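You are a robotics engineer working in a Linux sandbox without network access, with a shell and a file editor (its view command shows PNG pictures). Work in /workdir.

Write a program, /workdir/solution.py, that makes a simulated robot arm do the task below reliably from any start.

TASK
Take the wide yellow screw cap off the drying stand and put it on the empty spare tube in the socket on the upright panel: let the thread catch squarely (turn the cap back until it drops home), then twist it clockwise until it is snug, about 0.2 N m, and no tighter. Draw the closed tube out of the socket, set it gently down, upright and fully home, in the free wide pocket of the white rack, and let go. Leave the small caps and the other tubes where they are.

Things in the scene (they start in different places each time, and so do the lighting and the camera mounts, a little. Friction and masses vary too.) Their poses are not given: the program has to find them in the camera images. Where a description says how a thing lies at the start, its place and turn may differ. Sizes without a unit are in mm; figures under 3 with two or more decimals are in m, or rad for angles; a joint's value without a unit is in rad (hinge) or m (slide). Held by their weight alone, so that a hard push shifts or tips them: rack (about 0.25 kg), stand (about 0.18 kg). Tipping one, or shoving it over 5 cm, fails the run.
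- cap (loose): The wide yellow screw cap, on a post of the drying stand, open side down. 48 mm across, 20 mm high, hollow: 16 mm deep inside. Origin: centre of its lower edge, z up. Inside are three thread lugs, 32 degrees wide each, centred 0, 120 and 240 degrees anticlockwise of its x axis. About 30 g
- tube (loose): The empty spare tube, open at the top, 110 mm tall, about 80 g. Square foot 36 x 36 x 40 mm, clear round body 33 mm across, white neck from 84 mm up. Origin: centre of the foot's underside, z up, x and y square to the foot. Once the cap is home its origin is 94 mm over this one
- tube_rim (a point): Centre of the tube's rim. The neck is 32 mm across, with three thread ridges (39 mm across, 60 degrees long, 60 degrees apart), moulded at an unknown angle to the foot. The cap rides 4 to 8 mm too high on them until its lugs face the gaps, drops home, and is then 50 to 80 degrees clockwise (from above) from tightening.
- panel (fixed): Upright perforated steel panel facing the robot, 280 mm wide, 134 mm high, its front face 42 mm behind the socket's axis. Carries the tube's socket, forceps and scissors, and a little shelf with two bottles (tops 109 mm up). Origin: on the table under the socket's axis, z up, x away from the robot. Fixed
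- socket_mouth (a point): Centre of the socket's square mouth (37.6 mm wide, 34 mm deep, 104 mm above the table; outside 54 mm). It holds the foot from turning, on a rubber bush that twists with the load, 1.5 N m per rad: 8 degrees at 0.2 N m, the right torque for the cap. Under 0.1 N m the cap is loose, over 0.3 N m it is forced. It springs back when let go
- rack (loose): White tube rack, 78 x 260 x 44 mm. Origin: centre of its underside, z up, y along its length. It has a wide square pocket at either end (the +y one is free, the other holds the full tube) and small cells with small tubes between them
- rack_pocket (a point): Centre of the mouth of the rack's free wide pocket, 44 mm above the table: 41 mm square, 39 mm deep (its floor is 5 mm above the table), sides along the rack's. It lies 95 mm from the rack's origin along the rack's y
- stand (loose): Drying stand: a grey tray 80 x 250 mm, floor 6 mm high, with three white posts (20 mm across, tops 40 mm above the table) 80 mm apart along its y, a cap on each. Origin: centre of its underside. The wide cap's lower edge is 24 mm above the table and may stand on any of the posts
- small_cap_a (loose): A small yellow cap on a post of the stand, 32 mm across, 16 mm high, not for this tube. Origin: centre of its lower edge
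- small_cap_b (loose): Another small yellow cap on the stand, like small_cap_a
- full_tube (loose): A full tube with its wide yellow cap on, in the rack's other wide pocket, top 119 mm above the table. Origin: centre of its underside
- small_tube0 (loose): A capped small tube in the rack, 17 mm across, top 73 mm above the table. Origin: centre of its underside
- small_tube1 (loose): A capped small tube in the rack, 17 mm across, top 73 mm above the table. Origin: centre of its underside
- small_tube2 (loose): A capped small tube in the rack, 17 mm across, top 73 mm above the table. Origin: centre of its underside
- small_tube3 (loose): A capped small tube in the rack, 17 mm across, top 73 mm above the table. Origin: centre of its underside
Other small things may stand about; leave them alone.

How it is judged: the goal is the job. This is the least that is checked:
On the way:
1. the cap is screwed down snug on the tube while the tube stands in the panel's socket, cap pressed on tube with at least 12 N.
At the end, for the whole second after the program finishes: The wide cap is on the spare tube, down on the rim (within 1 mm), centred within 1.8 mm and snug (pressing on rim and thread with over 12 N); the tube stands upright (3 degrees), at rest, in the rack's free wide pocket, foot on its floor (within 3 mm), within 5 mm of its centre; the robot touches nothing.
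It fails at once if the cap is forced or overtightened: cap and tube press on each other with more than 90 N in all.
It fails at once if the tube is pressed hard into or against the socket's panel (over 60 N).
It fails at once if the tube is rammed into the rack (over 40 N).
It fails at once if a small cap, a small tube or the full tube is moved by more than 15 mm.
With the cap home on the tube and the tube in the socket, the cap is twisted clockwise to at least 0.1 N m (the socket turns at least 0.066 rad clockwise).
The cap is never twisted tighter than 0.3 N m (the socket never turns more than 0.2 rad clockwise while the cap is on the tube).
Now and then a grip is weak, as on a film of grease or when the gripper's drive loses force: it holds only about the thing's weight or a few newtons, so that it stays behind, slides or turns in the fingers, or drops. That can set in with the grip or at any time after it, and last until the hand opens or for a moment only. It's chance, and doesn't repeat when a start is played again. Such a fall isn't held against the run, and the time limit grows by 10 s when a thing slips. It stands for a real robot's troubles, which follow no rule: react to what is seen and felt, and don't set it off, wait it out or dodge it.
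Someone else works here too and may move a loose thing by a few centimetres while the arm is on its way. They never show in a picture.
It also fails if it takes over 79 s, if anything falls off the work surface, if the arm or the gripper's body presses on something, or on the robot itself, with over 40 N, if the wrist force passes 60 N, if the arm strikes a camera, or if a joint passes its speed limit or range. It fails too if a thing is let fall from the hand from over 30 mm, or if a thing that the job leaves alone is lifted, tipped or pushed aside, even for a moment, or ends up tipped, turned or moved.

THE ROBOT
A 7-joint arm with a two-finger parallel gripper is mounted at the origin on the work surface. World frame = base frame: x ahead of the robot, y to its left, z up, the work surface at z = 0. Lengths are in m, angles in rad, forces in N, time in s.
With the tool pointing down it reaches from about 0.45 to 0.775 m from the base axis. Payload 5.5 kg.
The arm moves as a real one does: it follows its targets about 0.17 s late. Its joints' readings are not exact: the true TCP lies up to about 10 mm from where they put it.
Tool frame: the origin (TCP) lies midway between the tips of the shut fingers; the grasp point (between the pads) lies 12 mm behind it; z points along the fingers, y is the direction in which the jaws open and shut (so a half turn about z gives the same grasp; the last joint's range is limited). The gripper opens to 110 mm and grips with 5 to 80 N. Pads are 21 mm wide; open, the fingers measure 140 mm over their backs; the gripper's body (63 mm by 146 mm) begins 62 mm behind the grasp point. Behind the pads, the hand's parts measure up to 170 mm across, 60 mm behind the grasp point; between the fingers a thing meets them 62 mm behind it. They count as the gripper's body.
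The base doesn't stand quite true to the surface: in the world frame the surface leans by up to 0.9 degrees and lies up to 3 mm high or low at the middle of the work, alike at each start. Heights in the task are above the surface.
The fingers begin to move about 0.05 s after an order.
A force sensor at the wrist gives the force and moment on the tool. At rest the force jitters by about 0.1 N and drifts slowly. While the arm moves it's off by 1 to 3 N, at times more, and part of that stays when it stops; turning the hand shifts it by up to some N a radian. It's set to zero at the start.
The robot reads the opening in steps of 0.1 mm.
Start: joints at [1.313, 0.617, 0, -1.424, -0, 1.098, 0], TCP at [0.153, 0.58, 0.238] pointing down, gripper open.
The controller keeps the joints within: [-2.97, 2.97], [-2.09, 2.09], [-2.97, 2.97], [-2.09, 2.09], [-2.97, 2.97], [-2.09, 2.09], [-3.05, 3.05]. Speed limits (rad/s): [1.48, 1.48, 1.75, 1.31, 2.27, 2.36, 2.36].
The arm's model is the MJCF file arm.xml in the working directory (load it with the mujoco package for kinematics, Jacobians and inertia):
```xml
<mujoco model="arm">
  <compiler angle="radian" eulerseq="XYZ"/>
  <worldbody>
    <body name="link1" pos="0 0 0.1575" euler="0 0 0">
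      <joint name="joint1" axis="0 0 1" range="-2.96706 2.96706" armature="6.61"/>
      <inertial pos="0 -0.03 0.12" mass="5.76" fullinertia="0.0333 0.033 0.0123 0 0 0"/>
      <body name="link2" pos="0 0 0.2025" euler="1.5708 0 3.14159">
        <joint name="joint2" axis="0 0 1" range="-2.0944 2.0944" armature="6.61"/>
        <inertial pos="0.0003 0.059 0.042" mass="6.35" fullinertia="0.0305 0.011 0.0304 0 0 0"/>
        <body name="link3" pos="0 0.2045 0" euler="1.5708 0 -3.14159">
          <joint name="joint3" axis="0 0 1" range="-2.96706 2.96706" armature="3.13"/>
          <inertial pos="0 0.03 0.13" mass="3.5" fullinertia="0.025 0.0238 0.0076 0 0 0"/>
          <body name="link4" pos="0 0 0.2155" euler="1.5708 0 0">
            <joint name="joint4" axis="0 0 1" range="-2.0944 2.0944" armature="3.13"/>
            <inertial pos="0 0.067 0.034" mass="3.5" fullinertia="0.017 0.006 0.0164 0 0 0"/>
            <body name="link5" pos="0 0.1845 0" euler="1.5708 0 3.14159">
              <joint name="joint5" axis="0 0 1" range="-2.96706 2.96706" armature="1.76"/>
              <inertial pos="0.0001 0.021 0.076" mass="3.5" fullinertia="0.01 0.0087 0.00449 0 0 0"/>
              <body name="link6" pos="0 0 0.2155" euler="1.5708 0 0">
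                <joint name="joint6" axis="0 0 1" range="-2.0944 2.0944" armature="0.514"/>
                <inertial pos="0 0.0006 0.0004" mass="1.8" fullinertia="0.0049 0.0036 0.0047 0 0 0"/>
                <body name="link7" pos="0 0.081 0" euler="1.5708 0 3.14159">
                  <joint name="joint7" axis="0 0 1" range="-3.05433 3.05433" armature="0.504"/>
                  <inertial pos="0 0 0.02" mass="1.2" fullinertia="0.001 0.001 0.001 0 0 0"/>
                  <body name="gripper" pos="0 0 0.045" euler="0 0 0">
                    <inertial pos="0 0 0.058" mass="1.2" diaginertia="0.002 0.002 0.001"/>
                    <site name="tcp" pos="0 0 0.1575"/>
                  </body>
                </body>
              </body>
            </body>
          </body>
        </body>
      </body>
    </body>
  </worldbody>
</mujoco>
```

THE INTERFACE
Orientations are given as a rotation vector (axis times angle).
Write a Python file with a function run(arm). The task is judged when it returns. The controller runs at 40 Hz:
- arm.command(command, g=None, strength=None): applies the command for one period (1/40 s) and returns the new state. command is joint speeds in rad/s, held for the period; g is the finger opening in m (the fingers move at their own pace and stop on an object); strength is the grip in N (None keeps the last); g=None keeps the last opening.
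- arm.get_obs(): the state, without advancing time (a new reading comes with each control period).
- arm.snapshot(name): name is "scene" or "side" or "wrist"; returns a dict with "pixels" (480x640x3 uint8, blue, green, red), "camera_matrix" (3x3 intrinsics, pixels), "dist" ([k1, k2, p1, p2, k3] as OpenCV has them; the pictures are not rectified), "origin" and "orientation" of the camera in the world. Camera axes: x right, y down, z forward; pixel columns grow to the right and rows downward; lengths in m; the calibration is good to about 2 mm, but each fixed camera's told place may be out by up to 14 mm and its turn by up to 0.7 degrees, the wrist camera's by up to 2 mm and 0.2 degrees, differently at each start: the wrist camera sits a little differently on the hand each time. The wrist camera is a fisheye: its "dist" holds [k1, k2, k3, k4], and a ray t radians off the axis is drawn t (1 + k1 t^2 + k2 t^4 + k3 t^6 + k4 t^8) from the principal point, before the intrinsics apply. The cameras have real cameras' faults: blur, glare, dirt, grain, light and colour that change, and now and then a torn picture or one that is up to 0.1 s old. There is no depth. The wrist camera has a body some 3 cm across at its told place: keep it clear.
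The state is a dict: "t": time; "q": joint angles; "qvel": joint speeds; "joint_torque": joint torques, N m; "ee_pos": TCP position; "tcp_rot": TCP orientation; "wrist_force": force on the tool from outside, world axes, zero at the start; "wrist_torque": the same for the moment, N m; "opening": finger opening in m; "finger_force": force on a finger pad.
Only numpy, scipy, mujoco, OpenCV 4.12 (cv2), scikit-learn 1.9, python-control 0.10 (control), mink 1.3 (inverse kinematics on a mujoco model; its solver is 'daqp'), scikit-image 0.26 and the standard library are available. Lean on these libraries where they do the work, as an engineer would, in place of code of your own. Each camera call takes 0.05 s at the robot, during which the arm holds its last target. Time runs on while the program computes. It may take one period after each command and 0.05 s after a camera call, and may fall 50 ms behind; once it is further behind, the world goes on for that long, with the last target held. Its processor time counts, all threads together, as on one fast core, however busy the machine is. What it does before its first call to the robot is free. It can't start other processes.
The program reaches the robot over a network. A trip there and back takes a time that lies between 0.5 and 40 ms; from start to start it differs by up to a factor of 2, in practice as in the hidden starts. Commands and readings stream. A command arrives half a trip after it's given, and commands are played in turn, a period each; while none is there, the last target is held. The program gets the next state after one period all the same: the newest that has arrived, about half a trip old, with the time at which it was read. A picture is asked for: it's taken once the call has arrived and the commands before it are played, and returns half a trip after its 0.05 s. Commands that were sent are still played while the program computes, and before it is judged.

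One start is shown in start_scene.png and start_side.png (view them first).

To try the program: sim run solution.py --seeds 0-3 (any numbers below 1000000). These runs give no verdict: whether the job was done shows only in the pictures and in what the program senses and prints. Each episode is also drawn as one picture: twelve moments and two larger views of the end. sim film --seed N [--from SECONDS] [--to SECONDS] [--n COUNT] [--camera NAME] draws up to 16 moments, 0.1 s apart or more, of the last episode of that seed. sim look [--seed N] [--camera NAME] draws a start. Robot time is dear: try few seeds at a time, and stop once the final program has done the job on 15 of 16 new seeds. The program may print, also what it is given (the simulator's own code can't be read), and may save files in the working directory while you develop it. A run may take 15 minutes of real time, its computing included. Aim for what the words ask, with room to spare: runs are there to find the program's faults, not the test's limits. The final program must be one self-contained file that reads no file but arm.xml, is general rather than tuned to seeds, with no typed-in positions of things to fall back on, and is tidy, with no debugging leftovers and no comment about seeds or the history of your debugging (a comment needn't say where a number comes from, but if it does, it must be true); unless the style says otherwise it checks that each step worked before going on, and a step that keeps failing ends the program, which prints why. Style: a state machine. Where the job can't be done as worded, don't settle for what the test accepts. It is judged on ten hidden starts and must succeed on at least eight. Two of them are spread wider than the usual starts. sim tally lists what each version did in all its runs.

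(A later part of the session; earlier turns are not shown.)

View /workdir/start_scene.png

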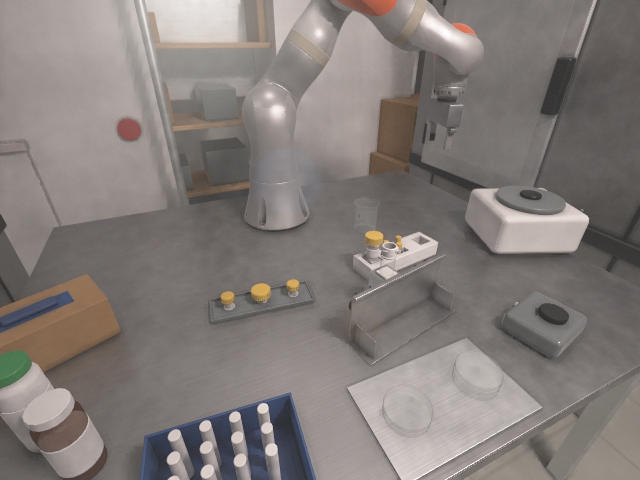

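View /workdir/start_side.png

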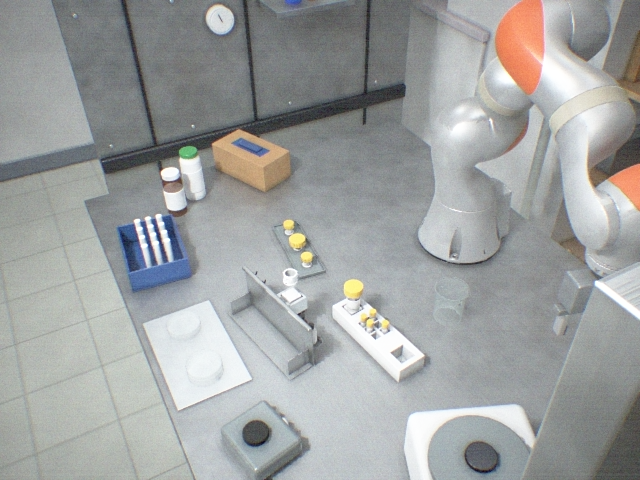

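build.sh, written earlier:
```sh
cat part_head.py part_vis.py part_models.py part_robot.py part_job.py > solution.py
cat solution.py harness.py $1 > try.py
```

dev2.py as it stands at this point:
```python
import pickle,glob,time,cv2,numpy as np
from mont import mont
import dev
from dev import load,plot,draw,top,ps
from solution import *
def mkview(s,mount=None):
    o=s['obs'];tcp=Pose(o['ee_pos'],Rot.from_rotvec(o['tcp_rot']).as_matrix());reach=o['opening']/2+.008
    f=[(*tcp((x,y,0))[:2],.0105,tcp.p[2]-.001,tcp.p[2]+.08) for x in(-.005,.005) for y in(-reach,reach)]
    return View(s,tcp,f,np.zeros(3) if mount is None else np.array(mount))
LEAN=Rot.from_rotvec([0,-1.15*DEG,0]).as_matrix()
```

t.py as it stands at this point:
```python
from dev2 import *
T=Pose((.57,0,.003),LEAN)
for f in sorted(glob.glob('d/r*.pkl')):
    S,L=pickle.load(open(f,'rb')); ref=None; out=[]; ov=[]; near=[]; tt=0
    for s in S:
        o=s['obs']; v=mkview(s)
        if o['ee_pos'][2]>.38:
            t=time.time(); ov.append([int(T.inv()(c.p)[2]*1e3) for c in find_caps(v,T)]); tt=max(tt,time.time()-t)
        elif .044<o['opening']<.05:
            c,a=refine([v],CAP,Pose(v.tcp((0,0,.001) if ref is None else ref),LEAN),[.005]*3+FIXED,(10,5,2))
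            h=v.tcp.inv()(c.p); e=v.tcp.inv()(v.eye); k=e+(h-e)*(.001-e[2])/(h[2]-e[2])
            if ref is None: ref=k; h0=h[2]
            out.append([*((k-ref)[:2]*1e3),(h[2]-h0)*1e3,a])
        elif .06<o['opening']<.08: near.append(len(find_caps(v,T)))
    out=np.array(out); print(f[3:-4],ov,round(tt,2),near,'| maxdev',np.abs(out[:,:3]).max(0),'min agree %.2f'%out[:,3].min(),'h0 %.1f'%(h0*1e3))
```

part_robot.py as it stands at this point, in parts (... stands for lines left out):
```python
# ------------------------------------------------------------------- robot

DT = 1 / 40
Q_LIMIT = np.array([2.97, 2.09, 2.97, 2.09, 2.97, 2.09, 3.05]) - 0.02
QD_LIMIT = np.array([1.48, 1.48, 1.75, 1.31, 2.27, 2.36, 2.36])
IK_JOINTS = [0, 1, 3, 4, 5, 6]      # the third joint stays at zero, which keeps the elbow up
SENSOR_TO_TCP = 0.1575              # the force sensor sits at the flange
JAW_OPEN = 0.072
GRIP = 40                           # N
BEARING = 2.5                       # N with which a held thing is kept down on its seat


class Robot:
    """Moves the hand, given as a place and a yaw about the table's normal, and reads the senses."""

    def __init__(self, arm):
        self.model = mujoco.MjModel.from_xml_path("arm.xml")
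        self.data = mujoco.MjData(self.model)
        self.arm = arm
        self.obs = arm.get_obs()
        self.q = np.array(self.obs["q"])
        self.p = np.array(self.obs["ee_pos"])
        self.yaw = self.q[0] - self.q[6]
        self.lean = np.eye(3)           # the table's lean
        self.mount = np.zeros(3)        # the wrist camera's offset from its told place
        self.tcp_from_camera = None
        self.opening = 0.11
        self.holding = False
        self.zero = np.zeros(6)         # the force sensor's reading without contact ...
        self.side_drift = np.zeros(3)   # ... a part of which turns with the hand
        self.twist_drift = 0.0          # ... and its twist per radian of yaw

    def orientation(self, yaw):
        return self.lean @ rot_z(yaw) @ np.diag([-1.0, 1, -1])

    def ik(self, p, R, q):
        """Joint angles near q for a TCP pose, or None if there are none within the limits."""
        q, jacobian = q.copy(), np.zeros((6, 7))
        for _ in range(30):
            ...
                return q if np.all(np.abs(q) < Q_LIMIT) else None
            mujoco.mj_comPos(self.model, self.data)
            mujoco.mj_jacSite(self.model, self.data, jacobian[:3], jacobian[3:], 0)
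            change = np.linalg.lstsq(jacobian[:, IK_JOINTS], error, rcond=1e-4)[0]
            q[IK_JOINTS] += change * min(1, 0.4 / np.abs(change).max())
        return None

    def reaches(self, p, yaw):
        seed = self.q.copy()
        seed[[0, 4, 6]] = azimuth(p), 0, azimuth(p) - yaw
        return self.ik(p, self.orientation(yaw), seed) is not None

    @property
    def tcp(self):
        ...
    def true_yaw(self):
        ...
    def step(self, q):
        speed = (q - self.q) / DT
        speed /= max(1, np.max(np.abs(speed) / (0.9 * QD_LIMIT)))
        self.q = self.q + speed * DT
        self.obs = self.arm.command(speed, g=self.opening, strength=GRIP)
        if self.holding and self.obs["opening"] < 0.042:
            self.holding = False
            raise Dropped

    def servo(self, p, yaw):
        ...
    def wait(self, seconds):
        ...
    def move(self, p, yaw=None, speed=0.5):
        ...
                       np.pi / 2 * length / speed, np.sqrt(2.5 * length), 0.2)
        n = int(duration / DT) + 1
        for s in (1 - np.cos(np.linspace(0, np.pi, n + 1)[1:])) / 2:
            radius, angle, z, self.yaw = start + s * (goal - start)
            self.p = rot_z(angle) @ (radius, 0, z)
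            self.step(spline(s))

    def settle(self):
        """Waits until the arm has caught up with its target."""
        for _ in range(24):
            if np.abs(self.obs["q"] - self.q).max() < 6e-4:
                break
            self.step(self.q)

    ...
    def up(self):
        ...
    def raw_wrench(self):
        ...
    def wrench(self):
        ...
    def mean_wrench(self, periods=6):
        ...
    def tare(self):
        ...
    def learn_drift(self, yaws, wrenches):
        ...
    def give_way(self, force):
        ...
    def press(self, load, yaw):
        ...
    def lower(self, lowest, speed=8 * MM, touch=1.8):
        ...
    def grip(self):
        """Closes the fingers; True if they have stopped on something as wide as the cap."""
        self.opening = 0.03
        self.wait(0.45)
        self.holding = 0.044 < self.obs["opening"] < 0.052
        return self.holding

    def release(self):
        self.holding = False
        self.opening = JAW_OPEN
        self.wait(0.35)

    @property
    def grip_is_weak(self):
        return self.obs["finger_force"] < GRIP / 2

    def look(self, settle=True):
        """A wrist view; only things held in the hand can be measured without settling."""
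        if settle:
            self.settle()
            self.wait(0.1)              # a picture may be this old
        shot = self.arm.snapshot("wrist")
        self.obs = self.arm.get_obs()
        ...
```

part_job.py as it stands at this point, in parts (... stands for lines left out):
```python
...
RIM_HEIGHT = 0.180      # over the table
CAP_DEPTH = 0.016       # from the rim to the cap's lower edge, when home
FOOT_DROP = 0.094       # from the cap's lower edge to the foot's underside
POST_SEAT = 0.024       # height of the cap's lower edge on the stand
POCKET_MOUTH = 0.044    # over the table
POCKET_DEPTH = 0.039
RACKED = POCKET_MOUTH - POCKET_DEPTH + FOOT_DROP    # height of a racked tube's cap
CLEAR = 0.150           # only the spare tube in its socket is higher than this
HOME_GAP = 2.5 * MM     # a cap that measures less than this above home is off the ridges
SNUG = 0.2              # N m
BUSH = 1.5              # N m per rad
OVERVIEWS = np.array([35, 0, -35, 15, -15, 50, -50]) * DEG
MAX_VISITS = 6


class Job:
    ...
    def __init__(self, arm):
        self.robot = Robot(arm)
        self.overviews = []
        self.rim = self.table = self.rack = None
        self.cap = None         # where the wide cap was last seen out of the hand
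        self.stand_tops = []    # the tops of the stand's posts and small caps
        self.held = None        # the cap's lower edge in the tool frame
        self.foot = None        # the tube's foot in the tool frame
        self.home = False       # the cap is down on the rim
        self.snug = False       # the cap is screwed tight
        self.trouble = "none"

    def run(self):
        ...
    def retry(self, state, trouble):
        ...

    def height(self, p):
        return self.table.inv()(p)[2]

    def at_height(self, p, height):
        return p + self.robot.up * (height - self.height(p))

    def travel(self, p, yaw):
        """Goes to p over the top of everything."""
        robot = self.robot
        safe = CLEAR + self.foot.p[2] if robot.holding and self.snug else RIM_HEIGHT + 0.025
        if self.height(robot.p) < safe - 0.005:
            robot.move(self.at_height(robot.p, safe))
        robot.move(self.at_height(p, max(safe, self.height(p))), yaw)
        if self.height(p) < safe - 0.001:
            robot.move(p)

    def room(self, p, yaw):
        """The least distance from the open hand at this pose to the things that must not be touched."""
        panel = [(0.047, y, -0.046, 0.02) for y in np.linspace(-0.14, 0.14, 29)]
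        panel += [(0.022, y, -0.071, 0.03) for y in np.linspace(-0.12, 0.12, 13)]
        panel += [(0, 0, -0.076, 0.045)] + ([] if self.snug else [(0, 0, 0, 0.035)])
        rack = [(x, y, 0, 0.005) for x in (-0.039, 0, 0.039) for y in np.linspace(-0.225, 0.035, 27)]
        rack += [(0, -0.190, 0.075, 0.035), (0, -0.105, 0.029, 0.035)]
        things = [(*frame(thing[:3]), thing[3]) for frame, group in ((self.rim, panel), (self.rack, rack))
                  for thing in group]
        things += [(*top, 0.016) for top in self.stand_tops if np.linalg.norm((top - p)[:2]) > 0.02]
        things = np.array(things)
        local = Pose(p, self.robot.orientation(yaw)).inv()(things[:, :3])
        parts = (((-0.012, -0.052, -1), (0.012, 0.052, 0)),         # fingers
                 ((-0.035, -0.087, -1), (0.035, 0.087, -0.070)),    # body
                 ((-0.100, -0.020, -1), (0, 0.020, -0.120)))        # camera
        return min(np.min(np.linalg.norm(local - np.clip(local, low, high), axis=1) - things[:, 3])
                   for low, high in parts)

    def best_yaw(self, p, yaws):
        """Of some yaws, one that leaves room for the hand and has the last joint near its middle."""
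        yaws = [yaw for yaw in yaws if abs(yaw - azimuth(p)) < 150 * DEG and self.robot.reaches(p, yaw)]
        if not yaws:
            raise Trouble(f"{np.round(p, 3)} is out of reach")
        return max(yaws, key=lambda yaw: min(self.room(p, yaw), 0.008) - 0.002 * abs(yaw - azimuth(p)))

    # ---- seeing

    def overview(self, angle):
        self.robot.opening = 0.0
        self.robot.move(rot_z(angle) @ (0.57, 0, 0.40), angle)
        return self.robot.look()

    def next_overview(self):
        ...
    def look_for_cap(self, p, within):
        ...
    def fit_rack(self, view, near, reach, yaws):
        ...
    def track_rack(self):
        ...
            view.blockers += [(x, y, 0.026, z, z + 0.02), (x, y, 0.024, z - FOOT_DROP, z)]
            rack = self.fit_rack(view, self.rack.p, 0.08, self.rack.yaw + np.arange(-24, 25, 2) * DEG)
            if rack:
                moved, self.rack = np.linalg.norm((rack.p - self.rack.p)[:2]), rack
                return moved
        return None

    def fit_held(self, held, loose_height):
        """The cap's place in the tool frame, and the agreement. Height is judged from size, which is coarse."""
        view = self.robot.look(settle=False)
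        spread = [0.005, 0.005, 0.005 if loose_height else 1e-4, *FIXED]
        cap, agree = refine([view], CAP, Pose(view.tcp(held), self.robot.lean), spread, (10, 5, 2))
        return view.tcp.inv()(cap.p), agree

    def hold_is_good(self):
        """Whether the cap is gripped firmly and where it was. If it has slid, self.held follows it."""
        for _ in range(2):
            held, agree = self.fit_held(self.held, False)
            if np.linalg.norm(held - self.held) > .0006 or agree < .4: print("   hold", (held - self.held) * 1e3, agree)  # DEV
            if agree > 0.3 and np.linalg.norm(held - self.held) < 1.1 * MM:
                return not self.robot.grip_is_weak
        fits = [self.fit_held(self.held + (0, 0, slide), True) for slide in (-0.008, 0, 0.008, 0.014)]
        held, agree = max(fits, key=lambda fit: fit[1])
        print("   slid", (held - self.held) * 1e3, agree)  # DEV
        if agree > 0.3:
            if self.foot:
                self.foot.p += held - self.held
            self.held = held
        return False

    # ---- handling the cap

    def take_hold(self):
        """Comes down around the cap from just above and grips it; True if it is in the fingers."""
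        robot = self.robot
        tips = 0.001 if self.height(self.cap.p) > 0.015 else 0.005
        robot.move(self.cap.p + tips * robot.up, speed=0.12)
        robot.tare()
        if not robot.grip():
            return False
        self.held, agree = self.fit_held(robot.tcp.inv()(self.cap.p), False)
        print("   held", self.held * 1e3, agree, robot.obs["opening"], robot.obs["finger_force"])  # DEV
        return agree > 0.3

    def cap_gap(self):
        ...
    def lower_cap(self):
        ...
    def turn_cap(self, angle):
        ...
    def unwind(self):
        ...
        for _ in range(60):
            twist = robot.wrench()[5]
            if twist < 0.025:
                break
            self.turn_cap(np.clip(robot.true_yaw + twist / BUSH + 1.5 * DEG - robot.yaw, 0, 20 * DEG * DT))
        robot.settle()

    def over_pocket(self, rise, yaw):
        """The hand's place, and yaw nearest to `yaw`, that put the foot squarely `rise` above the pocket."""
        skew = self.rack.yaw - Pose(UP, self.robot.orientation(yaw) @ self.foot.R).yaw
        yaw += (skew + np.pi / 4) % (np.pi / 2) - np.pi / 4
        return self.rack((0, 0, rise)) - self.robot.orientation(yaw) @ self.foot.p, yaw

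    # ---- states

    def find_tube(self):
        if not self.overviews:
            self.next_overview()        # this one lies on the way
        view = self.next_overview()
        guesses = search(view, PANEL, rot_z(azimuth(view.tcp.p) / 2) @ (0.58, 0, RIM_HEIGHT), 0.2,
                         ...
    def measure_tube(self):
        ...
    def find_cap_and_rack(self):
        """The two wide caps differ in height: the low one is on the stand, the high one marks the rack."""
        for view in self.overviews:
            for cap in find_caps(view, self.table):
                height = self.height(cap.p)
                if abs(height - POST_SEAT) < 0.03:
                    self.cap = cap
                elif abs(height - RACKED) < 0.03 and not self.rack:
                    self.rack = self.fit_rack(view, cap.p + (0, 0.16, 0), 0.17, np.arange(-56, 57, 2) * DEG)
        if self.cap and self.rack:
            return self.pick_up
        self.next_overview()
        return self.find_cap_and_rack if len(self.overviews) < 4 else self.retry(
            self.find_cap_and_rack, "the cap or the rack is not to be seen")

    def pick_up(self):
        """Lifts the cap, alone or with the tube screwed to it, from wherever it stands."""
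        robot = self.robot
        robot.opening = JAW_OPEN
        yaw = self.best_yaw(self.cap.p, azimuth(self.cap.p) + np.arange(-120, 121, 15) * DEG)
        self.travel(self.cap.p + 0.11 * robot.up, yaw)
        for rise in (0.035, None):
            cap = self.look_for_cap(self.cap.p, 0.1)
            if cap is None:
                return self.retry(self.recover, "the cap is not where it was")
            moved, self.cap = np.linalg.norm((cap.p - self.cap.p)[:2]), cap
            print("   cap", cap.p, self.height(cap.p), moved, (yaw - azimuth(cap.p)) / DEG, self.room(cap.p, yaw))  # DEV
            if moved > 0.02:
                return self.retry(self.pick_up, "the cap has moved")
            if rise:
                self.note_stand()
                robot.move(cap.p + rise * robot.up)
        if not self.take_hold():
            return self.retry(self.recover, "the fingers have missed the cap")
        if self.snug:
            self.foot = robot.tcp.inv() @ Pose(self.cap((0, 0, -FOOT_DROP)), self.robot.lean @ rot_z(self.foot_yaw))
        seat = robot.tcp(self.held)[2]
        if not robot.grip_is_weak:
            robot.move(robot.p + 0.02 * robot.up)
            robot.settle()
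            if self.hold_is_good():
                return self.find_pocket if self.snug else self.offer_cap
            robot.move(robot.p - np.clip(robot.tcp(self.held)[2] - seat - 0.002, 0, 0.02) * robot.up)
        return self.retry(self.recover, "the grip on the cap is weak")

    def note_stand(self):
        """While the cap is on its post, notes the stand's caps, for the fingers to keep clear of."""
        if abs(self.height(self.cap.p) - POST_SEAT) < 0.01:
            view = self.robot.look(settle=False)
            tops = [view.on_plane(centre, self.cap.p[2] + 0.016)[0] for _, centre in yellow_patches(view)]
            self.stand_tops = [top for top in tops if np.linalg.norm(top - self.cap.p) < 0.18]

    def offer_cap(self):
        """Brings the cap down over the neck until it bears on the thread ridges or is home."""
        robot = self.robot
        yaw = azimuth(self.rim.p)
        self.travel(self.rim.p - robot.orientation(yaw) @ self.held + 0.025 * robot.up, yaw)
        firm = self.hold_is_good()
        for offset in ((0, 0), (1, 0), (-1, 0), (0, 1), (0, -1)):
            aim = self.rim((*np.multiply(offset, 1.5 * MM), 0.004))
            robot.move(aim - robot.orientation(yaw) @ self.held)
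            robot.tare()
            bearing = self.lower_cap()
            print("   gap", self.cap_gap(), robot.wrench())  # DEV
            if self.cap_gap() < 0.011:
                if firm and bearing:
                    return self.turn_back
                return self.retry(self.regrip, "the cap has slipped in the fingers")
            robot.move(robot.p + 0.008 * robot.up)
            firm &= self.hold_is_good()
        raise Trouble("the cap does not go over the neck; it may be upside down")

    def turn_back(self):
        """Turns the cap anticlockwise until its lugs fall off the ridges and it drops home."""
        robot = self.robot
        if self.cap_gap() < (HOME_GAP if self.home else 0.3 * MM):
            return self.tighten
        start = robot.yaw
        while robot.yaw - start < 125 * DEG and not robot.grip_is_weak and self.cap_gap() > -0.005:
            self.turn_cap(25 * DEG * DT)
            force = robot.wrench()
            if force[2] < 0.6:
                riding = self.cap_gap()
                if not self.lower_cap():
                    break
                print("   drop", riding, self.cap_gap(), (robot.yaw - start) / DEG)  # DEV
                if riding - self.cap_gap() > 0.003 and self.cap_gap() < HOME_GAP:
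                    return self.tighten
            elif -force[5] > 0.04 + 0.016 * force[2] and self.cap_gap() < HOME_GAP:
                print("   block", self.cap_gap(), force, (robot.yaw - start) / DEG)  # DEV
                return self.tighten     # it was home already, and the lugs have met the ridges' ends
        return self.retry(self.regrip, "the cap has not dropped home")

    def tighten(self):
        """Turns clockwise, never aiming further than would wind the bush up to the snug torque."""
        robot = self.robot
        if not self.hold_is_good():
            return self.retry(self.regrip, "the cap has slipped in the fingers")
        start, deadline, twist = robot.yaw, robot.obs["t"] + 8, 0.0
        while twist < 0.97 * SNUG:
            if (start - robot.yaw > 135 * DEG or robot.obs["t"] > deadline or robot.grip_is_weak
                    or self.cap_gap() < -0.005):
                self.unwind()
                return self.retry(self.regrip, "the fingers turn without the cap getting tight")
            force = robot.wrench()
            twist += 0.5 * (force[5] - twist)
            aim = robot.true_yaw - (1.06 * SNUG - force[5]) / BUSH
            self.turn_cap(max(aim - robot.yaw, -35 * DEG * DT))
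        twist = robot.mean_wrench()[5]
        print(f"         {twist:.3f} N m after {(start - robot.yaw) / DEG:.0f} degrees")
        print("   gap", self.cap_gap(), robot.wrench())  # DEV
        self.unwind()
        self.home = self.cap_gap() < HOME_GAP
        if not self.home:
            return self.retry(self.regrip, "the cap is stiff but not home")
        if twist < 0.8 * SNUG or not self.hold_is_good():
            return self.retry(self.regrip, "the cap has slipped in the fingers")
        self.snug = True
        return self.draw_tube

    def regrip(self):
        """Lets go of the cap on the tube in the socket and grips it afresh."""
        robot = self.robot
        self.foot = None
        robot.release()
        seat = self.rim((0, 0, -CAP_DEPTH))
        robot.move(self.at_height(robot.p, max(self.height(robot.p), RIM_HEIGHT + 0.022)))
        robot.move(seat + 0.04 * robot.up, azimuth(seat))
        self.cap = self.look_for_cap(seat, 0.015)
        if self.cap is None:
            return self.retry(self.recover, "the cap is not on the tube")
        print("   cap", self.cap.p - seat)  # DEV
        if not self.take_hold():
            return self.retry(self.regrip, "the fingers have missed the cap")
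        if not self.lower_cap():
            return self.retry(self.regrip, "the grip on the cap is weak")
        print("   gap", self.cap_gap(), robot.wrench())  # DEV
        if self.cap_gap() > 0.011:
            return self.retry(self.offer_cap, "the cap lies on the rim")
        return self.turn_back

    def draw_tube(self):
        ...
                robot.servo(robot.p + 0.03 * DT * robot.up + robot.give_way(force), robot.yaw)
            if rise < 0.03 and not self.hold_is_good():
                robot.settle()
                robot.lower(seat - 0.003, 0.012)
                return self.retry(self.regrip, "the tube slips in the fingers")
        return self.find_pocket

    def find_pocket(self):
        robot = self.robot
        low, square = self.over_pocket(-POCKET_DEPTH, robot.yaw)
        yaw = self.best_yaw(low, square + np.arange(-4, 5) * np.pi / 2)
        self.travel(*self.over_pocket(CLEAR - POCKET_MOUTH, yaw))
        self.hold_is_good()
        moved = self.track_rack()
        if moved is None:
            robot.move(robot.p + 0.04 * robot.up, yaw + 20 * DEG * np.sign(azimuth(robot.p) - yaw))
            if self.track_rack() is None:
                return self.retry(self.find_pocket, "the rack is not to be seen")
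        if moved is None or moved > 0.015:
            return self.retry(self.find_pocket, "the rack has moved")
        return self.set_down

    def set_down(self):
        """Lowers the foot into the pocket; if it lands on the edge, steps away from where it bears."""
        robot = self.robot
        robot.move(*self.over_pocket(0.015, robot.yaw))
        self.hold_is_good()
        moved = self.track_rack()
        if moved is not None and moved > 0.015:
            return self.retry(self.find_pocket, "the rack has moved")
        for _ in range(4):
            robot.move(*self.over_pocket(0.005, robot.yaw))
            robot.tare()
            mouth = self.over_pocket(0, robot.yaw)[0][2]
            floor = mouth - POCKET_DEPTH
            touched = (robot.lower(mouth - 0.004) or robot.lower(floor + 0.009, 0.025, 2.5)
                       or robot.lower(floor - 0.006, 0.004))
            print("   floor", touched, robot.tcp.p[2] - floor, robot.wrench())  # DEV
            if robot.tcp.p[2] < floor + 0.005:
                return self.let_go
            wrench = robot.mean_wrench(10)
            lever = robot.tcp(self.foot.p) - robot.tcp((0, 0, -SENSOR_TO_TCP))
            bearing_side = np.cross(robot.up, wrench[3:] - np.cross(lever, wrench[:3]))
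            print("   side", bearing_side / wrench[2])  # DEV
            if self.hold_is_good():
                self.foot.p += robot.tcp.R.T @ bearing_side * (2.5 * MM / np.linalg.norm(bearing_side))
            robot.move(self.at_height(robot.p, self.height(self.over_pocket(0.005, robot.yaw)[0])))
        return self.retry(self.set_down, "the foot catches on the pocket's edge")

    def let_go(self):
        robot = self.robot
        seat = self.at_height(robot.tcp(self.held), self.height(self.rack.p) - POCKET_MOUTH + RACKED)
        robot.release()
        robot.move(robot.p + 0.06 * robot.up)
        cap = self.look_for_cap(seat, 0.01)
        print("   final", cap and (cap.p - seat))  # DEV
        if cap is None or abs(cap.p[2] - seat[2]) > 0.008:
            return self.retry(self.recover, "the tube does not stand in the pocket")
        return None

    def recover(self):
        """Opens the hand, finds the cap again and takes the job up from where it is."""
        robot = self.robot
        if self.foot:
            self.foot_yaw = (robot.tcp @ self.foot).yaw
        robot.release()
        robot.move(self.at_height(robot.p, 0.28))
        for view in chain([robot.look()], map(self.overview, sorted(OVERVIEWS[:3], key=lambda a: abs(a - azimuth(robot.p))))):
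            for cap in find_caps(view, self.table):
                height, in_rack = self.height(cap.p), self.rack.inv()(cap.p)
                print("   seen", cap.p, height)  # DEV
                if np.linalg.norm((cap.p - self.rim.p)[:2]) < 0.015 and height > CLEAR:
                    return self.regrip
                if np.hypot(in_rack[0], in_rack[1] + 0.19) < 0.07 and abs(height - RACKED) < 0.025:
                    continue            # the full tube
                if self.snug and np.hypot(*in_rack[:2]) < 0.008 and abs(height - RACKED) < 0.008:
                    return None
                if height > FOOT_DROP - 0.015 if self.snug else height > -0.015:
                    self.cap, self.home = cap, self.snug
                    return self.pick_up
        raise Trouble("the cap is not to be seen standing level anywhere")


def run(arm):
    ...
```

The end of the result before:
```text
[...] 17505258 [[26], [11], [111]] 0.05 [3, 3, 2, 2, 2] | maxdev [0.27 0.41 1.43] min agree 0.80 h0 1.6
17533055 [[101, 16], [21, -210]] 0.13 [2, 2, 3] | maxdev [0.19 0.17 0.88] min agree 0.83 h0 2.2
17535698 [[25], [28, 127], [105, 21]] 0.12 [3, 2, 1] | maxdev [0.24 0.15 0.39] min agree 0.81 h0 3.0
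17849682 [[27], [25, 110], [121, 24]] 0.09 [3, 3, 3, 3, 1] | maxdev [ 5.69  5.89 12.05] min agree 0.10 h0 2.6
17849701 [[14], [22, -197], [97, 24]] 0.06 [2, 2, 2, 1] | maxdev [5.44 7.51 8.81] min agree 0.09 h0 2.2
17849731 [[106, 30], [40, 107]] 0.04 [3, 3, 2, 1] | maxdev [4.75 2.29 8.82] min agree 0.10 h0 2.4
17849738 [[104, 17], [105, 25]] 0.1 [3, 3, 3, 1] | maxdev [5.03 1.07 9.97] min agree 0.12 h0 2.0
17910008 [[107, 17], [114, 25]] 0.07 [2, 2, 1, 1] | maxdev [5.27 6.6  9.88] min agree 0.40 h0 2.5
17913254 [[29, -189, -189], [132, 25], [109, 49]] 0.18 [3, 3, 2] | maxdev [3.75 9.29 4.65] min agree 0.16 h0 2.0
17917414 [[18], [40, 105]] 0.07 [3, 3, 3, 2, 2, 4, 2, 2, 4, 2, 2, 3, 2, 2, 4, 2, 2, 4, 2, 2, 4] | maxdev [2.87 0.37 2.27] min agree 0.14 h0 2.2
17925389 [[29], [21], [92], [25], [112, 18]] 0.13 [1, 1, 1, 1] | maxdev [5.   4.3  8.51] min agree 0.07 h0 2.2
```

```bash
cd /workdir; python - <<'E'
s=open('dev2.py').read()
s=s.replace("""tcp=Pose(o['ee_pos'],Rot.from_rotvec(o['tcp_rot']).as_matrix());""","""tcp=Pose(s['origin'],Rot.from_rotvec(s['orientation']).as_matrix())@Pose([-.08025,.00582,-.13792],Rot.from_rotvec([-0.2451,0.2455,-1.558]).as_matrix()).inv();""")
open('dev2.py','w').write(s)
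E
sed -i 's/near.append(len(find_caps(v,T)))/near.append([int(T.inv()(c.p)[2]*1e3) for c in find_caps(v,T)])/; s/sorted(glob.glob(.d\/r\*.pkl.))/&[-8:]/' t.py; OMP_NUM_THREADS=1 python t.py
```

```text
17849682 [[27], [25, 110], [121, 24]] 0.08 [[-84, 26, -77], [-84, 27, -77], [-45, -49, 23], [162, -113, -111], [103]] | maxdev [0.71 0.6  3.15] min agree 0.74 h0 2.7
17849701 [[14], [22, -197], [97, 24]] 0.06 [[23, -90], [23, -90], [-53, 22], [100]] | maxdev [0.31 0.35 1.74] min agree 0.75 h0 2.2
17849731 [[106, 30], [40, 107]] 0.04 [[-73, 29, -75], [-73, 29, -75], [-44, 26], [96]] | maxdev [0.15 0.2  1.29] min agree 0.78 h0 1.6
17849738 [[104, 17], [105, 25]] 0.08 [[-79, 27, -83], [-79, 27, -83], [-47, -48, 25], [98]] | maxdev [0.2  0.64 1.1 ] min agree 0.85 h0 2.0
17910008 [[107, 17], [114, 25]] 0.06 [[28, -73], [28, -73], [26], [98]] | maxdev [0.2  0.18 1.05] min agree 0.83 h0 2.4
17913254 [[29, -189, -189], [132, 25], [109, 49]] 0.15 [[23, -96, -89], [24, -95, -89], [-53, 22]] | maxdev [0.34 0.3  0.88] min agree 0.83 h0 1.9
17917414 [[18], [40, 105]] 0.06 [[26, -83, -79], [26, -83, -79], [-52, -49, 24], [167, -108], [166, -110], [166, 104, -75, -146], [166, -110], [166, -110], [167, 104, -79, -147], [166, -109], [166, -106], [166, 104, -144], [166, -109], [165, -108], [167, 105, -73, -148], [166, -108], [166, -109], [166, 105, -74, -142], [166, -110], [167, -110], [165, 105, -73, -147]] | maxdev [0.29 0.34 0.51] min agree 0.67 h0 2.2
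17925389 [[29], [21], [92], [25], [112, 18]] 0.12 [[22], [22], [21], [100]] | maxdev [0.23 0.14 1.8 ] min agree 0.79 h0 2.2
```

```bash
cd /workdir; python - <<'E'
import re
def sub(s,a,b,n=1):
    assert s.count(a)>=1,a
    return s.replace(a,b)
s=open('part_robot.py').read()
s=sub(s,'''    """Moves the hand, given as a place and a yaw about the table's normal, and reads the senses."""''','''    """Moves the hand and reads the senses.

    The hand's target is a place p, a yaw about the table's normal and a tip away from that normal
    (a rotation vector, mostly zero).
    """''')
s=sub(s,"        self.lean = np.eye(3) ","        self.tip = UPRIGHT\n        self.lean = np.eye(3) ")
s=sub(s,"        self.holding = False\n        self.zero","        self.holding = False\n        self.weakened = False           # the finger force has sagged at some time in this grip\n        self.zero")
s=sub(s,"JAW_OPEN = 0.072\n","UPRIGHT = np.zeros(3)\nJAW_OPEN = 0.072\n")
s=sub(s,"""    def orientation(self, yaw):
        return self.lean @""","""    def orientation(self, yaw, tip=None):
        return cv2.Rodrigues(self.tip if tip is None else tip)[0] @ self.lean @""")
s=sub(s,"def reaches(self, p, yaw):","def reaches(self, p, yaw, tip):")
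s=sub(s,"self.ik(p, self.orientation(yaw), seed)","self.ik(p, self.orientation(yaw, tip), seed)")
s=sub(s,"""        if self.holding and self.obs["opening"] < 0.042:
            self.holding = False
            raise Dropped
""","""        if self.holding:
            self.weakened |= self.obs["finger_force"] < GRIP / 2
            if self.obs["opening"] < 0.042:
                self.holding = False
                raise Dropped
""")
a=s.index("    def move("); b=s.index("    def settle")
s=s[:a]+'''    def move(self, p, yaw=None, tip=None, speed=0.5):
        """A smooth move, straight in radius, azimuth and height; yaw and tip are kept unless given."""
        start = np.r_[np.hypot(*self.p[:2]), azimuth(self.p), self.p[2], self.yaw, self.tip]
        goal = np.r_[np.hypot(*p[:2]), azimuth(p), p[2], self.yaw if yaw is None else yaw,
                     self.tip if tip is None else tip]

        def target(s):
            x = start + s * (goal - start)
            return rot_z(x[1]) @ (x[0], 0, x[2]), x[3], x[4:]

        knots, path = np.linspace(0, 1, 12), [self.q]
        for place, *turn in map(target, knots[1:]):
            path.append(self.ik(place, self.orientation(*turn), path[-1]))
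            if path[-1] is None:
                raise Trouble(f"there is no way to {np.round(p, 3)} within the arm's reach")
        spline = CubicSpline(knots, path)
        length = np.linalg.norm(p - self.p)
        duration = max(np.pi / 2 * np.max(np.abs(spline(knots, 1)) / (0.8 * QD_LIMIT)),
                       np.pi / 2 * length / speed, np.sqrt(2.5 * length), 0.2)
        for s in (1 - np.cos(np.linspace(0, np.pi, int(duration / DT) + 2)[1:])) / 2:
            self.p, self.yaw, self.tip = target(s)
            self.step(spline(s))

'''+s[b:]
s=sub(s,'''    @property
    def grip_is_weak(self):
        return self.obs["finger_force"] < GRIP / 2

''','')
s=sub(s,'''        self.holding = 0.044 < self.obs["opening"] < 0.052
''','''        self.holding = 0.044 < self.obs["opening"] < 0.052
        self.weakened = self.obs["finger_force"] < GRIP / 2
''')
open('part_robot.py','w').write(s)

s=open('part_job.py').read()
s=s.replace("robot.grip_is_weak","robot.weakened")
s=sub(s,"def travel(self, p, yaw):","def travel(self, p, yaw, tip):")
s=sub(s,"max(safe, self.height(p))), yaw)","max(safe, self.height(p))), yaw, tip)")
s=sub(s,"self.robot.orientation(yaw)).inv()(things","self.robot.orientation(yaw, UPRIGHT)).inv()(things")
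a=s.index("    def best_yaw"); b=s.index("    # ---- seeing")
s=s[:a]+'''    def approach(self, p, yaws, below=0.0):
        """The yaw and tip with which to bring down a point `below` the TCP to p.

        The yaw leaves room for the hand and keeps the last joint near its middle. Close to the base,
        where the elbow cannot fold far enough, the hand leans outwards by as little as will do.
        """
        robot, turn = self.robot, rot_z(azimuth(p))
        yaws = [yaw for yaw in yaws if abs(yaw - azimuth(p)) < 150 * DEG]
        yaw = max(yaws, key=lambda yaw: min(self.room(p + below * UP, yaw), 0.008) - 0.002 * abs(yaw - azimuth(p)))
        for angle in np.arange(6) * DEG:
            tightest = np.r_[p[:2], ELBOW_TIGHTEST] + turn @ (below * angle - 0.006, 0, 0)
            if robot.reaches(tightest, yaw, turn @ (0, angle, 0)):
                return yaw, turn @ (0, angle, 0)
        raise Trouble(f"{np.round(p, 3)} is out of reach")

'''+s[b:]
s=sub(s,"HOME_GAP =","ELBOW_TIGHTEST = 0.077  # TCP height at which the wrist is level with the shoulder\nHOME_GAP =")
s=sub(s,"(0.57, 0, 0.40), angle)","(0.57, 0, 0.40), angle, UPRIGHT)")
a=s.index("    def fit_held"); b=s.index("    # ---- handling the cap")
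s=s[:a]+'''    def fit_held(self, guess):
        """The cap in the tool frame, judged by its size and judged at the guess's depth; and the agreement."""
        view = self.robot.look(settle=False)
        cap, agree = refine([view], CAP, Pose(view.tcp(guess), self.robot.lean), [0.005] * 3 + FIXED, (10, 5, 2))
        by_size, eye = view.tcp.inv()([cap.p, view.eye])
        return by_size, eye + (by_size - eye) * (guess[2] - eye[2]) / (by_size[2] - eye[2]), agree

    def hold_is_good(self):
        """Whether the grip has stayed firm and the cap is where it was. If it has slid, self.held follows it."""
        for _ in range(2):
            _, held, agree = self.fit_held(self.held)
            if np.linalg.norm(held - self.held) > .0006 or agree < .55: print("   hold", (held - self.held) * 1e3, agree)  # DEV
            if agree > 0.4 and np.linalg.norm(held - self.held) < 1.1 * MM:
                return not self.robot.weakened
        fits = [self.fit_held(self.held + (0, 0, slide)) for slide in (-0.008, 0, 0.008, 0.014)]
        held, _, agree = max(fits, key=lambda fit: fit[2])
        print("   slid", (held - self.held) * 1e3, agree)  # DEV
        if agree > 0.4:
            if self.foot:
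                self.foot.p += held - self.held
            self.held = held
        return False

'''+s[b:]
s=sub(s,"self.held, agree = self.fit_held(robot.tcp.inv()(self.cap.p), False)","_, self.held, agree = self.fit_held(robot.tcp.inv()(self.cap.p))")
s=sub(s,"        return agree > 0.3\n","        return agree > 0.4\n")
a=s.index("    def over_pocket"); b=s.index("    # ---- states")
s=s[:a]+'''    def over_pocket(self, rise, yaw, tip=None):
        """The hand's place, and the yaw nearest to `yaw`, that put the foot squarely `rise` above the pocket."""
        skew = self.rack.yaw - Pose(UP, self.robot.orientation(yaw, tip) @ self.foot.R).yaw
        yaw += (skew + np.pi / 4) % (np.pi / 2) - np.pi / 4
        foot_middle = self.robot.orientation(yaw, tip) @ (self.foot.p - (0, 0, 0.015))
        return self.rack((0, 0, rise + 0.015)) - foot_middle, yaw

'''+s[b:]
s=sub(s,"""                if abs(height - POST_SEAT) < 0.03:
                    self.cap = cap
                elif abs(height - RACKED) < 0.03 and not self.rack:""","""                if abs(height - POST_SEAT) < 0.035:
                    ray = cap.p - view.eye
                    self.cap = Pose(cap.p + ray * (POST_SEAT - height) / ray[2], cap.R)
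                elif abs(height - RACKED) < 0.04 and not self.rack:""")
s=sub(s,"""        yaw = self.best_yaw(self.cap.p, azimuth(self.cap.p) + np.arange(-120, 121, 15) * DEG)
        self.travel(self.cap.p + 0.11 * robot.up, yaw)
""","""        yaw, tip = self.approach(self.cap.p, azimuth(self.cap.p) + np.arange(-120, 121, 15) * DEG)
        self.travel(self.cap.p + 0.11 * robot.up, yaw, tip)
""")
s=sub(s,"            if moved > 0.02:","            if moved > 0.02 or (moved > 0.005 and not robot.reaches(np.r_[cap.p[:2], ELBOW_TIGHTEST], yaw, tip)):")
s=sub(s,"yellow_patches(view)]","yellow_patches(view, 0.24)]")
a=s.index("    def offer_cap"); b=s.index("    def regrip")
s=s[:a]+'''    def offer_cap(self):
        """Brings the cap down over the neck until it bears on the thread ridges or is home."""
        robot = self.robot
        yaw, square = azimuth(self.rim.p), not robot.tip.any()
        self.travel(self.rim.p - robot.orientation(yaw, UPRIGHT) @ self.held + 0.025 * robot.up, yaw, UPRIGHT)
        square &= self.hold_is_good()
        for offset in ((0, 0), (1, 0), (-1, 0), (0, 1), (0, -1)):
            robot.move(self.rim((*np.multiply(offset, 1.5 * MM), 0.004)) - robot.orientation(yaw) @ self.held)
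            robot.tare()
            square &= self.lower_cap() & self.hold_is_good()
            print("   gap", self.cap_gap(), robot.wrench())  # DEV
            if self.cap_gap() < 0.011:
                return self.turn_back if square else self.retry(self.regrip, "the cap is not held squarely")
            robot.move(robot.p + 0.008 * robot.up)
        raise Trouble("the cap does not go over the neck; it may be upside down")

    def turn_back(self):
        """Turns the cap anticlockwise until its lugs fall off the ridges and it drops home."""
        robot = self.robot
        if self.cap_gap() < (HOME_GAP if self.home else 0.3 * MM):
            return self.tighten
        start = robot.yaw
        while robot.yaw - start < 125 * DEG and not robot.weakened and self.cap_gap() > -0.005:
            self.turn_cap(25 * DEG * DT)
            force = robot.wrench()
            if -force[5] > min(0.05 + 0.015 * max(force[2], BEARING), 0.16):
                print("   block", self.cap_gap(), force, (robot.yaw - start) / DEG)  # DEV
                for _ in range(6):      # the lugs have met the ridges' ends, as they do when home already
                    self.turn_cap(-1.5 * DEG)
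                break
            if force[2] < 0.6:
                riding = self.cap_gap()
                landed = self.lower_cap()
                print("   drop", riding, self.cap_gap(), (robot.yaw - start) / DEG)  # DEV
                if not landed or riding - self.cap_gap() > 0.003:
                    break
        if self.hold_is_good() and self.cap_gap() < HOME_GAP:
            return self.tighten
        return self.retry(self.regrip, "the cap has slipped or not dropped home")

    def tighten(self):
        """Turns clockwise, never aiming further than would wind the bush up to the snug torque."""
        robot = self.robot
        start, deadline, twist = robot.yaw, robot.obs["t"] + 8, 0.0
        while twist < 0.97 * SNUG:
            force = robot.wrench()
            twist += 0.5 * (force[5] - twist)
            sunk = force[2] < 0.3 and twist < 0.04 and not self.lower_cap()
            if (sunk or robot.weakened or self.cap_gap() < -0.005 or robot.obs["t"] > deadline
                    or start - robot.yaw > 135 * DEG):
                self.unwind()
                return self.retry(self.regrip, "the fingers turn without the cap getting tight")
            aim = robot.true_yaw - (1.06 * SNUG - force[5]) / BUSH
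            self.turn_cap(np.clip(aim - robot.yaw, -35 * DEG * DT, 90 * DEG * DT))
        twist = robot.mean_wrench()[5]
        print(f"         {twist:.3f} N m after {(start - robot.yaw) / DEG:.0f} degrees")
        print("   gap", self.cap_gap(), robot.wrench())  # DEV
        self.unwind()
        if twist < 0.8 * SNUG or not self.hold_is_good():
            return self.retry(self.regrip, "the cap has slipped in the fingers")
        if self.cap_gap() > HOME_GAP:
            return self.retry(self.regrip, "the cap is stiff but not home")
        self.snug = True
        return self.draw_tube

'''+s[b:]
s=sub(s,"if self.cap_gap() < (HOME_GAP if self.home else 0.3 * MM):","if self.cap_gap() < (HOME_GAP if self.home else 0.3 * MM):")
s=sub(s,"        start, deadline, twist = robot.yaw,","        self.home = True\n        start, deadline, twist = robot.yaw,")
s=sub(s,"        self.home = False       # the cap is down on the rim","        self.home = False       # the cap has been found to be down on the rim")
s=sub(s,"robot.move(seat + 0.04 * robot.up, azimuth(seat))","robot.move(seat + 0.04 * robot.up, azimuth(seat), UPRIGHT)")
s=sub(s,"        if not self.lower_cap():\n            return self.retry(self.regrip, \"the grip","        if not self.lower_cap() or not self.hold_is_good():\n            return self.retry(self.regrip, \"the grip")
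a=s.index("    def find_pocket"); b=s.index("    def let_go")
s=s[:a]+'''    def find_pocket(self):
        robot = self.robot
        _, square = self.over_pocket(0, robot.yaw)
        yaw, tip = self.approach(self.rack((0, 0, -POCKET_DEPTH)), square + np.arange(-4, 5) * np.pi / 2, FOOT_DROP)
        self.travel(*self.over_pocket(CLEAR - POCKET_MOUTH, yaw, tip), tip)
        self.hold_is_good()
        moved = self.track_rack()
        if moved is None:
            robot.move(robot.p + 0.04 * robot.up, yaw + np.copysign(25 * DEG, azimuth(robot.p) - yaw))
            self.track_rack()
            return self.retry(self.find_pocket, "the rack is not to be seen")
        return self.retry(self.find_pocket, "the rack has moved") if moved > 0.006 else self.set_down

    def set_down(self):
        """Lowers the foot to the pocket's floor; if it lands on the edge, steps away from where it bears."""
        robot = self.robot
        robot.move(*self.over_pocket(0.015, robot.yaw))
        self.hold_is_good()
        if (self.track_rack() or 0) > 0.006:
            return self.retry(self.find_pocket, "the rack has moved")
        robot.move(*self.over_pocket(0.005, robot.yaw))
        robot.tare()
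        mouth = self.over_pocket(0, robot.yaw)[0][2]
        floor = mouth - POCKET_DEPTH
        for lowest, speed in ((mouth - 0.004, 8 * MM), (floor + 0.009, 25 * MM), (floor - 0.006, 4 * MM)):
            if robot.lower(lowest, speed):
                break
        wrench = robot.mean_wrench(8)
        print("   floor", robot.tcp.p[2] - floor, wrench)  # DEV
        slid = self.held[2]
        firm = self.hold_is_good()
        if robot.tcp.p[2] - (self.held[2] - slid) < floor + 0.006:
            return self.let_go
        lever = robot.tcp(self.foot.p) - robot.tcp((0, 0, -SENSOR_TO_TCP))
        bearing_side = robot.tcp.R.T @ np.cross(robot.up, wrench[3:] - np.cross(lever, wrench[:3]))
        print("   side", bearing_side / wrench[2])  # DEV
        robot.move(self.at_height(robot.p, self.height(self.over_pocket(0.015, robot.yaw)[0])))
        moved = self.track_rack() or 0
        if moved > 0.006:
            return self.retry(self.find_pocket, "the rack has moved")
        if moved < 0.002 and wrench[2] > 1:
            self.foot.p += 3 * MM * bearing_side / np.linalg.norm(bearing_side)
        return self.retry(self.set_down, "the foot catches on the pocket's edge")

'''+s[b:]
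s=s.replace("        firm = self.hold_is_good()\n        if robot.tcp.p[2] - (self.held","        self.hold_is_good()\n        if robot.tcp.p[2] - (self.held")
s=sub(s,"robot.move(self.at_height(robot.p, 0.28))","robot.move(self.at_height(robot.p, 0.28), tip=UPRIGHT)")
open('part_job.py','w').write(s)
E
sh build.sh; sim run try.py --seeds 15-18 | grep -v drawn
```

```text
seed 15: ran (36.81 s, 0.88 s of it while the program computed)
  peaks (forces smoothed over 0.04 s; joint_speed as a share of its limit): {'wrist_N': 10.38, 'joint_speed': 0.75}
  printed:
    LOG d/r18289031.pkl
      0.0 s  find_tube
       panel [0.6195 0.0359 0.1945] 0.7668775955964817
      3.5 s  measure_tube
       rim [0.6169 0.0341 0.1831] [-0.8238 -0.3535] -9.3402233709256 0.6964904399613328 [ 0.0012 -0.0014  0.    ]
      8.1 s  find_cap_and_rack
       rack [ 0.3912 -0.2167  0.046 ] -3.5907262929606536 0.04767644249072602 0.9303109981975344
      8.1 s  pick_up
       cap [0.4566 0.1722 0.0278] 0.026168158169487303 0.002060532081147607 -0.09516931398619091 0.07529188630245506
       cap [0.4556 0.1712 0.0245] 0.022823482347495854 0.0013616772569719398 -0.025311399055064958 0.016201586868022547
       held [ 0.0374 -0.4794  0.9934] 0.8326982261863295 0.04758 39.997959623506176
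     14.1 s  offer_cap
       hold [-0.0411  0.6487  0.    ] 0.7438649159807046
       gap 0.0008617780888763478 [-0.6326 -0.291   3.6978 -0.0944  0.0706  0.0026]
     19.4 s  turn_back
       block 0.0009300113610932921 [-0.3726 -1.645   3.2152 -0.3404 -0.0804 -0.1125] 11.874999999999993
     20.0 s  tighten
             0.208 N m after 95 degrees
       gap 0.001046022365693176 [-0.6226 -1.982   2.0564 -0.4899 -0.087   0.2165]
     24.4 s  draw_tube
     25.9 s  find_pocket
       rack [ 0.3878 -0.2211  0.0466] -3.5372858940329794 0.04834016817178599 0.8699339908184741
     27.8 s  set_down
       rack [ 0.3869 -0.222   0.0464] -3.61441278564764 0.04816080471398136 0.7792131894528632
       floor 0.0004099590107881079 [-0.5788  0.7322  3.2612  0.09    0.1368 -0.0071]
     34.1 s  let_go
       final [-0.0002  0.001   0.0016]
     35.4 s  done
seed 16: ran (35.55 s, 0.74 s of it while the program computed)
  peaks (forces smoothed over 0.04 s; joint_speed as a share of its limit): {'wrist_N': 12.7, 'joint_speed': 0.75}
  printed:
    LOG d/r18289077.pkl
      0.0 s  find_tube
       panel [ 0.5397 -0.0068  0.1849] 0.8476129367379182
      3.5 s  measure_tube
       rim [ 0.5382 -0.0076  0.1826] [-1.0518 -0.2085] -2.5809002911090833 0.7237182799903475 [0.0002 0.0001 0.    ]
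      8.1 s  find_cap_and_rack
       rack [0.4738 0.3784 0.0446] 11.366319929587876 0.04179850631101476 0.7564132128242537
      8.1 s  pick_up
       cap [ 0.5307 -0.3193  0.0312] 0.029909986561477378 0.004772844146780763 0.4380179374255554 0.06582501420481295
       cap [ 0.5295 -0.3193  0.0287] 0.027474846329973025 0.0012492506693085527 0.49733323234163346 0.03440872494257333
       held [0.1665 0.0189 0.9991] 0.8234368738816134 0.047702 39.99689748030505
     13.5 s  offer_cap
       gap -0.00013397964496358883 [-1.1029 -0.0648  3.9065  0.0189  0.2285 -0.0079]
     19.1 s  turn_back
     19.1 s  tighten
             0.202 N m after 77 degrees
       gap -0.00011087279230174302 [ 0.1952 -0.8287  2.8521 -0.087  -0.2025  0.2038]
     22.8 s  draw_tube
     24.3 s  find_pocket
       rack [0.4739 0.3771 0.0431] 11.193743705633942 0.04032820656822054 0.8491472202148955
     26.4 s  set_down
       rack [0.474  0.377  0.0439] 11.051558231329114 0.04108799452009787 0.7286614166257013
       floor -0.0002778076508506838 [ 0.2526 -0.3347  3.4074 -0.0438 -0.0375  0.0029]
     32.8 s  let_go
       final [0.0017 0.0006 0.0009]
     34.1 s  done
seed 17: ran (36.16 s, 0.92 s of it while the program computed)
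  peaks (forces smoothed over 0.04 s; joint_speed as a share of its limit): {'wrist_N': 15.13, 'joint_speed': 0.75}
  printed:
    LOG d/r18289031.pkl
      0.0 s  find_tube
       panel [ 0.5567 -0.0292  0.185 ] 0.8496969717684701
      3.5 s  measure_tube
       rim [ 0.5527 -0.0304  0.1835] [-1.3329  0.2865] -2.05299562066928 0.7218020513948723 [0.0027 0.0002 0.    ]
      8.2 s  find_cap_and_rack
       rack [ 0.3486 -0.2519  0.0443] 4.35788165755925 0.044493794999003876 0.8950745958373515
      8.2 s  pick_up
       cap [0.4969 0.2954 0.0259] 0.025379901255360278 0.0009849212265869952 -0.08780086546747475 0.10514242327009976
       cap [0.4965 0.2947 0.0239] 0.023391884716018503 0.0007435533045502111 -0.0548735137625262 0.014548745322048844
       held [0.1501 0.1357 1.0037] 0.859790702183385 0.04758 39.986761782010944
     13.8 s  offer_cap
       gap -0.0005989162518285386 [-0.9617 -0.2304  5.1617 -0.1277  0.1858 -0.0006]
     19.5 s  turn_back
     19.5 s  tighten
             0.205 N m after 91 degrees
       gap -0.0005262769383595593 [-0.2299  0.1459  2.5044  0.0332  0.2114  0.2064]
     23.7 s  draw_tube
     25.2 s  find_pocket
       rack [ 0.3449 -0.2561  0.047 ] 4.136248691473366 0.047246865461764084 0.8865153204085545
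     27.0 s  set_down
       rack [ 0.3443 -0.2572  0.0461] 4.001455306105686 0.04635833931969903 0.6500786061508759
       floor -0.00011154568838325774 [-0.48    0.1036  3.1809  0.1049  0.139  -0.0219]
     33.5 s  let_go
       final [0.     0.0019 0.    ]
     34.8 s  done
seed 18: ran (41.71 s, 0.97 s of it while the program computed)
  peaks (forces smoothed over 0.04 s; joint_speed as a share of its limit): {'wrist_N': 12.86, 'joint_speed': 0.75}
  printed:
    LOG d/r18289034.pkl
      0.0 s  find_tube
       panel [ 0.5667 -0.0359  0.1844] 0.7240724624117921
      3.5 s  measure_tube
       rim [ 0.5655 -0.0368  0.1824] [-1.3569  0.1019] -8.67840308694579 0.5843995582160312 [0.     0.0007 0.    ]
      8.2 s  find_cap_and_rack
       rack [ 0.4031 -0.1413  0.0432] 3.0713079843489055 0.044516279638064295 0.9025373862228145
      8.2 s  pick_up
       cap [0.5294 0.1799 0.0291] 0.02801927892673706 0.0012056801075054414 -15.07208580979697 0.012662501041013907
       cap [0.5285 0.1791 0.0261] 0.025074930689926035 0.0012614594534648253 -15.019458228264032 0.01013210179901559
       held [-0.121  -0.049   1.0015] 0.8506464468961975 0.048556 1.4893314580695005
             the grip on the cap is weak
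     13.0 s  recover
       seen [0.5258 0.181  0.0192] 0.018219839200828144
     14.8 s  pick_up
       cap [0.5288 0.1806 0.0283] 0.027210357614374386 0.0030246623305796357 0.14361358701199448 0.006673744083247592
       cap [0.5284 0.1798 0.0263] 0.02526426618610074 0.0009212959455372425 0.20598517772341463 0.0062589114329225926
       held [ 0.0992 -0.0702  1.0041] 0.8365538879741182 0.04758 39.99667619077209
     19.4 s  offer_cap
       gap 0.009252841803571756 [-0.1889 -0.061   3.096  -0.0142 -0.0407 -0.0139]
     23.6 s  turn_back
       drop 0.009462465370509869 0.002152860971741043 19.374999999999993
     25.9 s  tighten
             0.207 N m after 74 degrees
       gap 0.002239938119579189 [ 0.4344 -1.7335  2.3652 -0.4547 -0.0069  0.2038]
     29.6 s  draw_tube
     31.1 s  find_pocket
       rack [ 0.4021 -0.1434  0.0462] 2.9204090698283456 0.047556107728628665 0.7058649092715806
     32.7 s  set_down
       rack [ 0.4017 -0.1439  0.0467] 2.8733377804319145 0.04804143307940783 0.6955032532439831
       floor 0.0005007145382364825 [-0.6984  0.5104  3.2868  0.0783  0.1522 -0.0022]
     39.0 s  let_go
       final [-0.0012  0.0018 -0.0006]
     40.3 s  done
4 run
```

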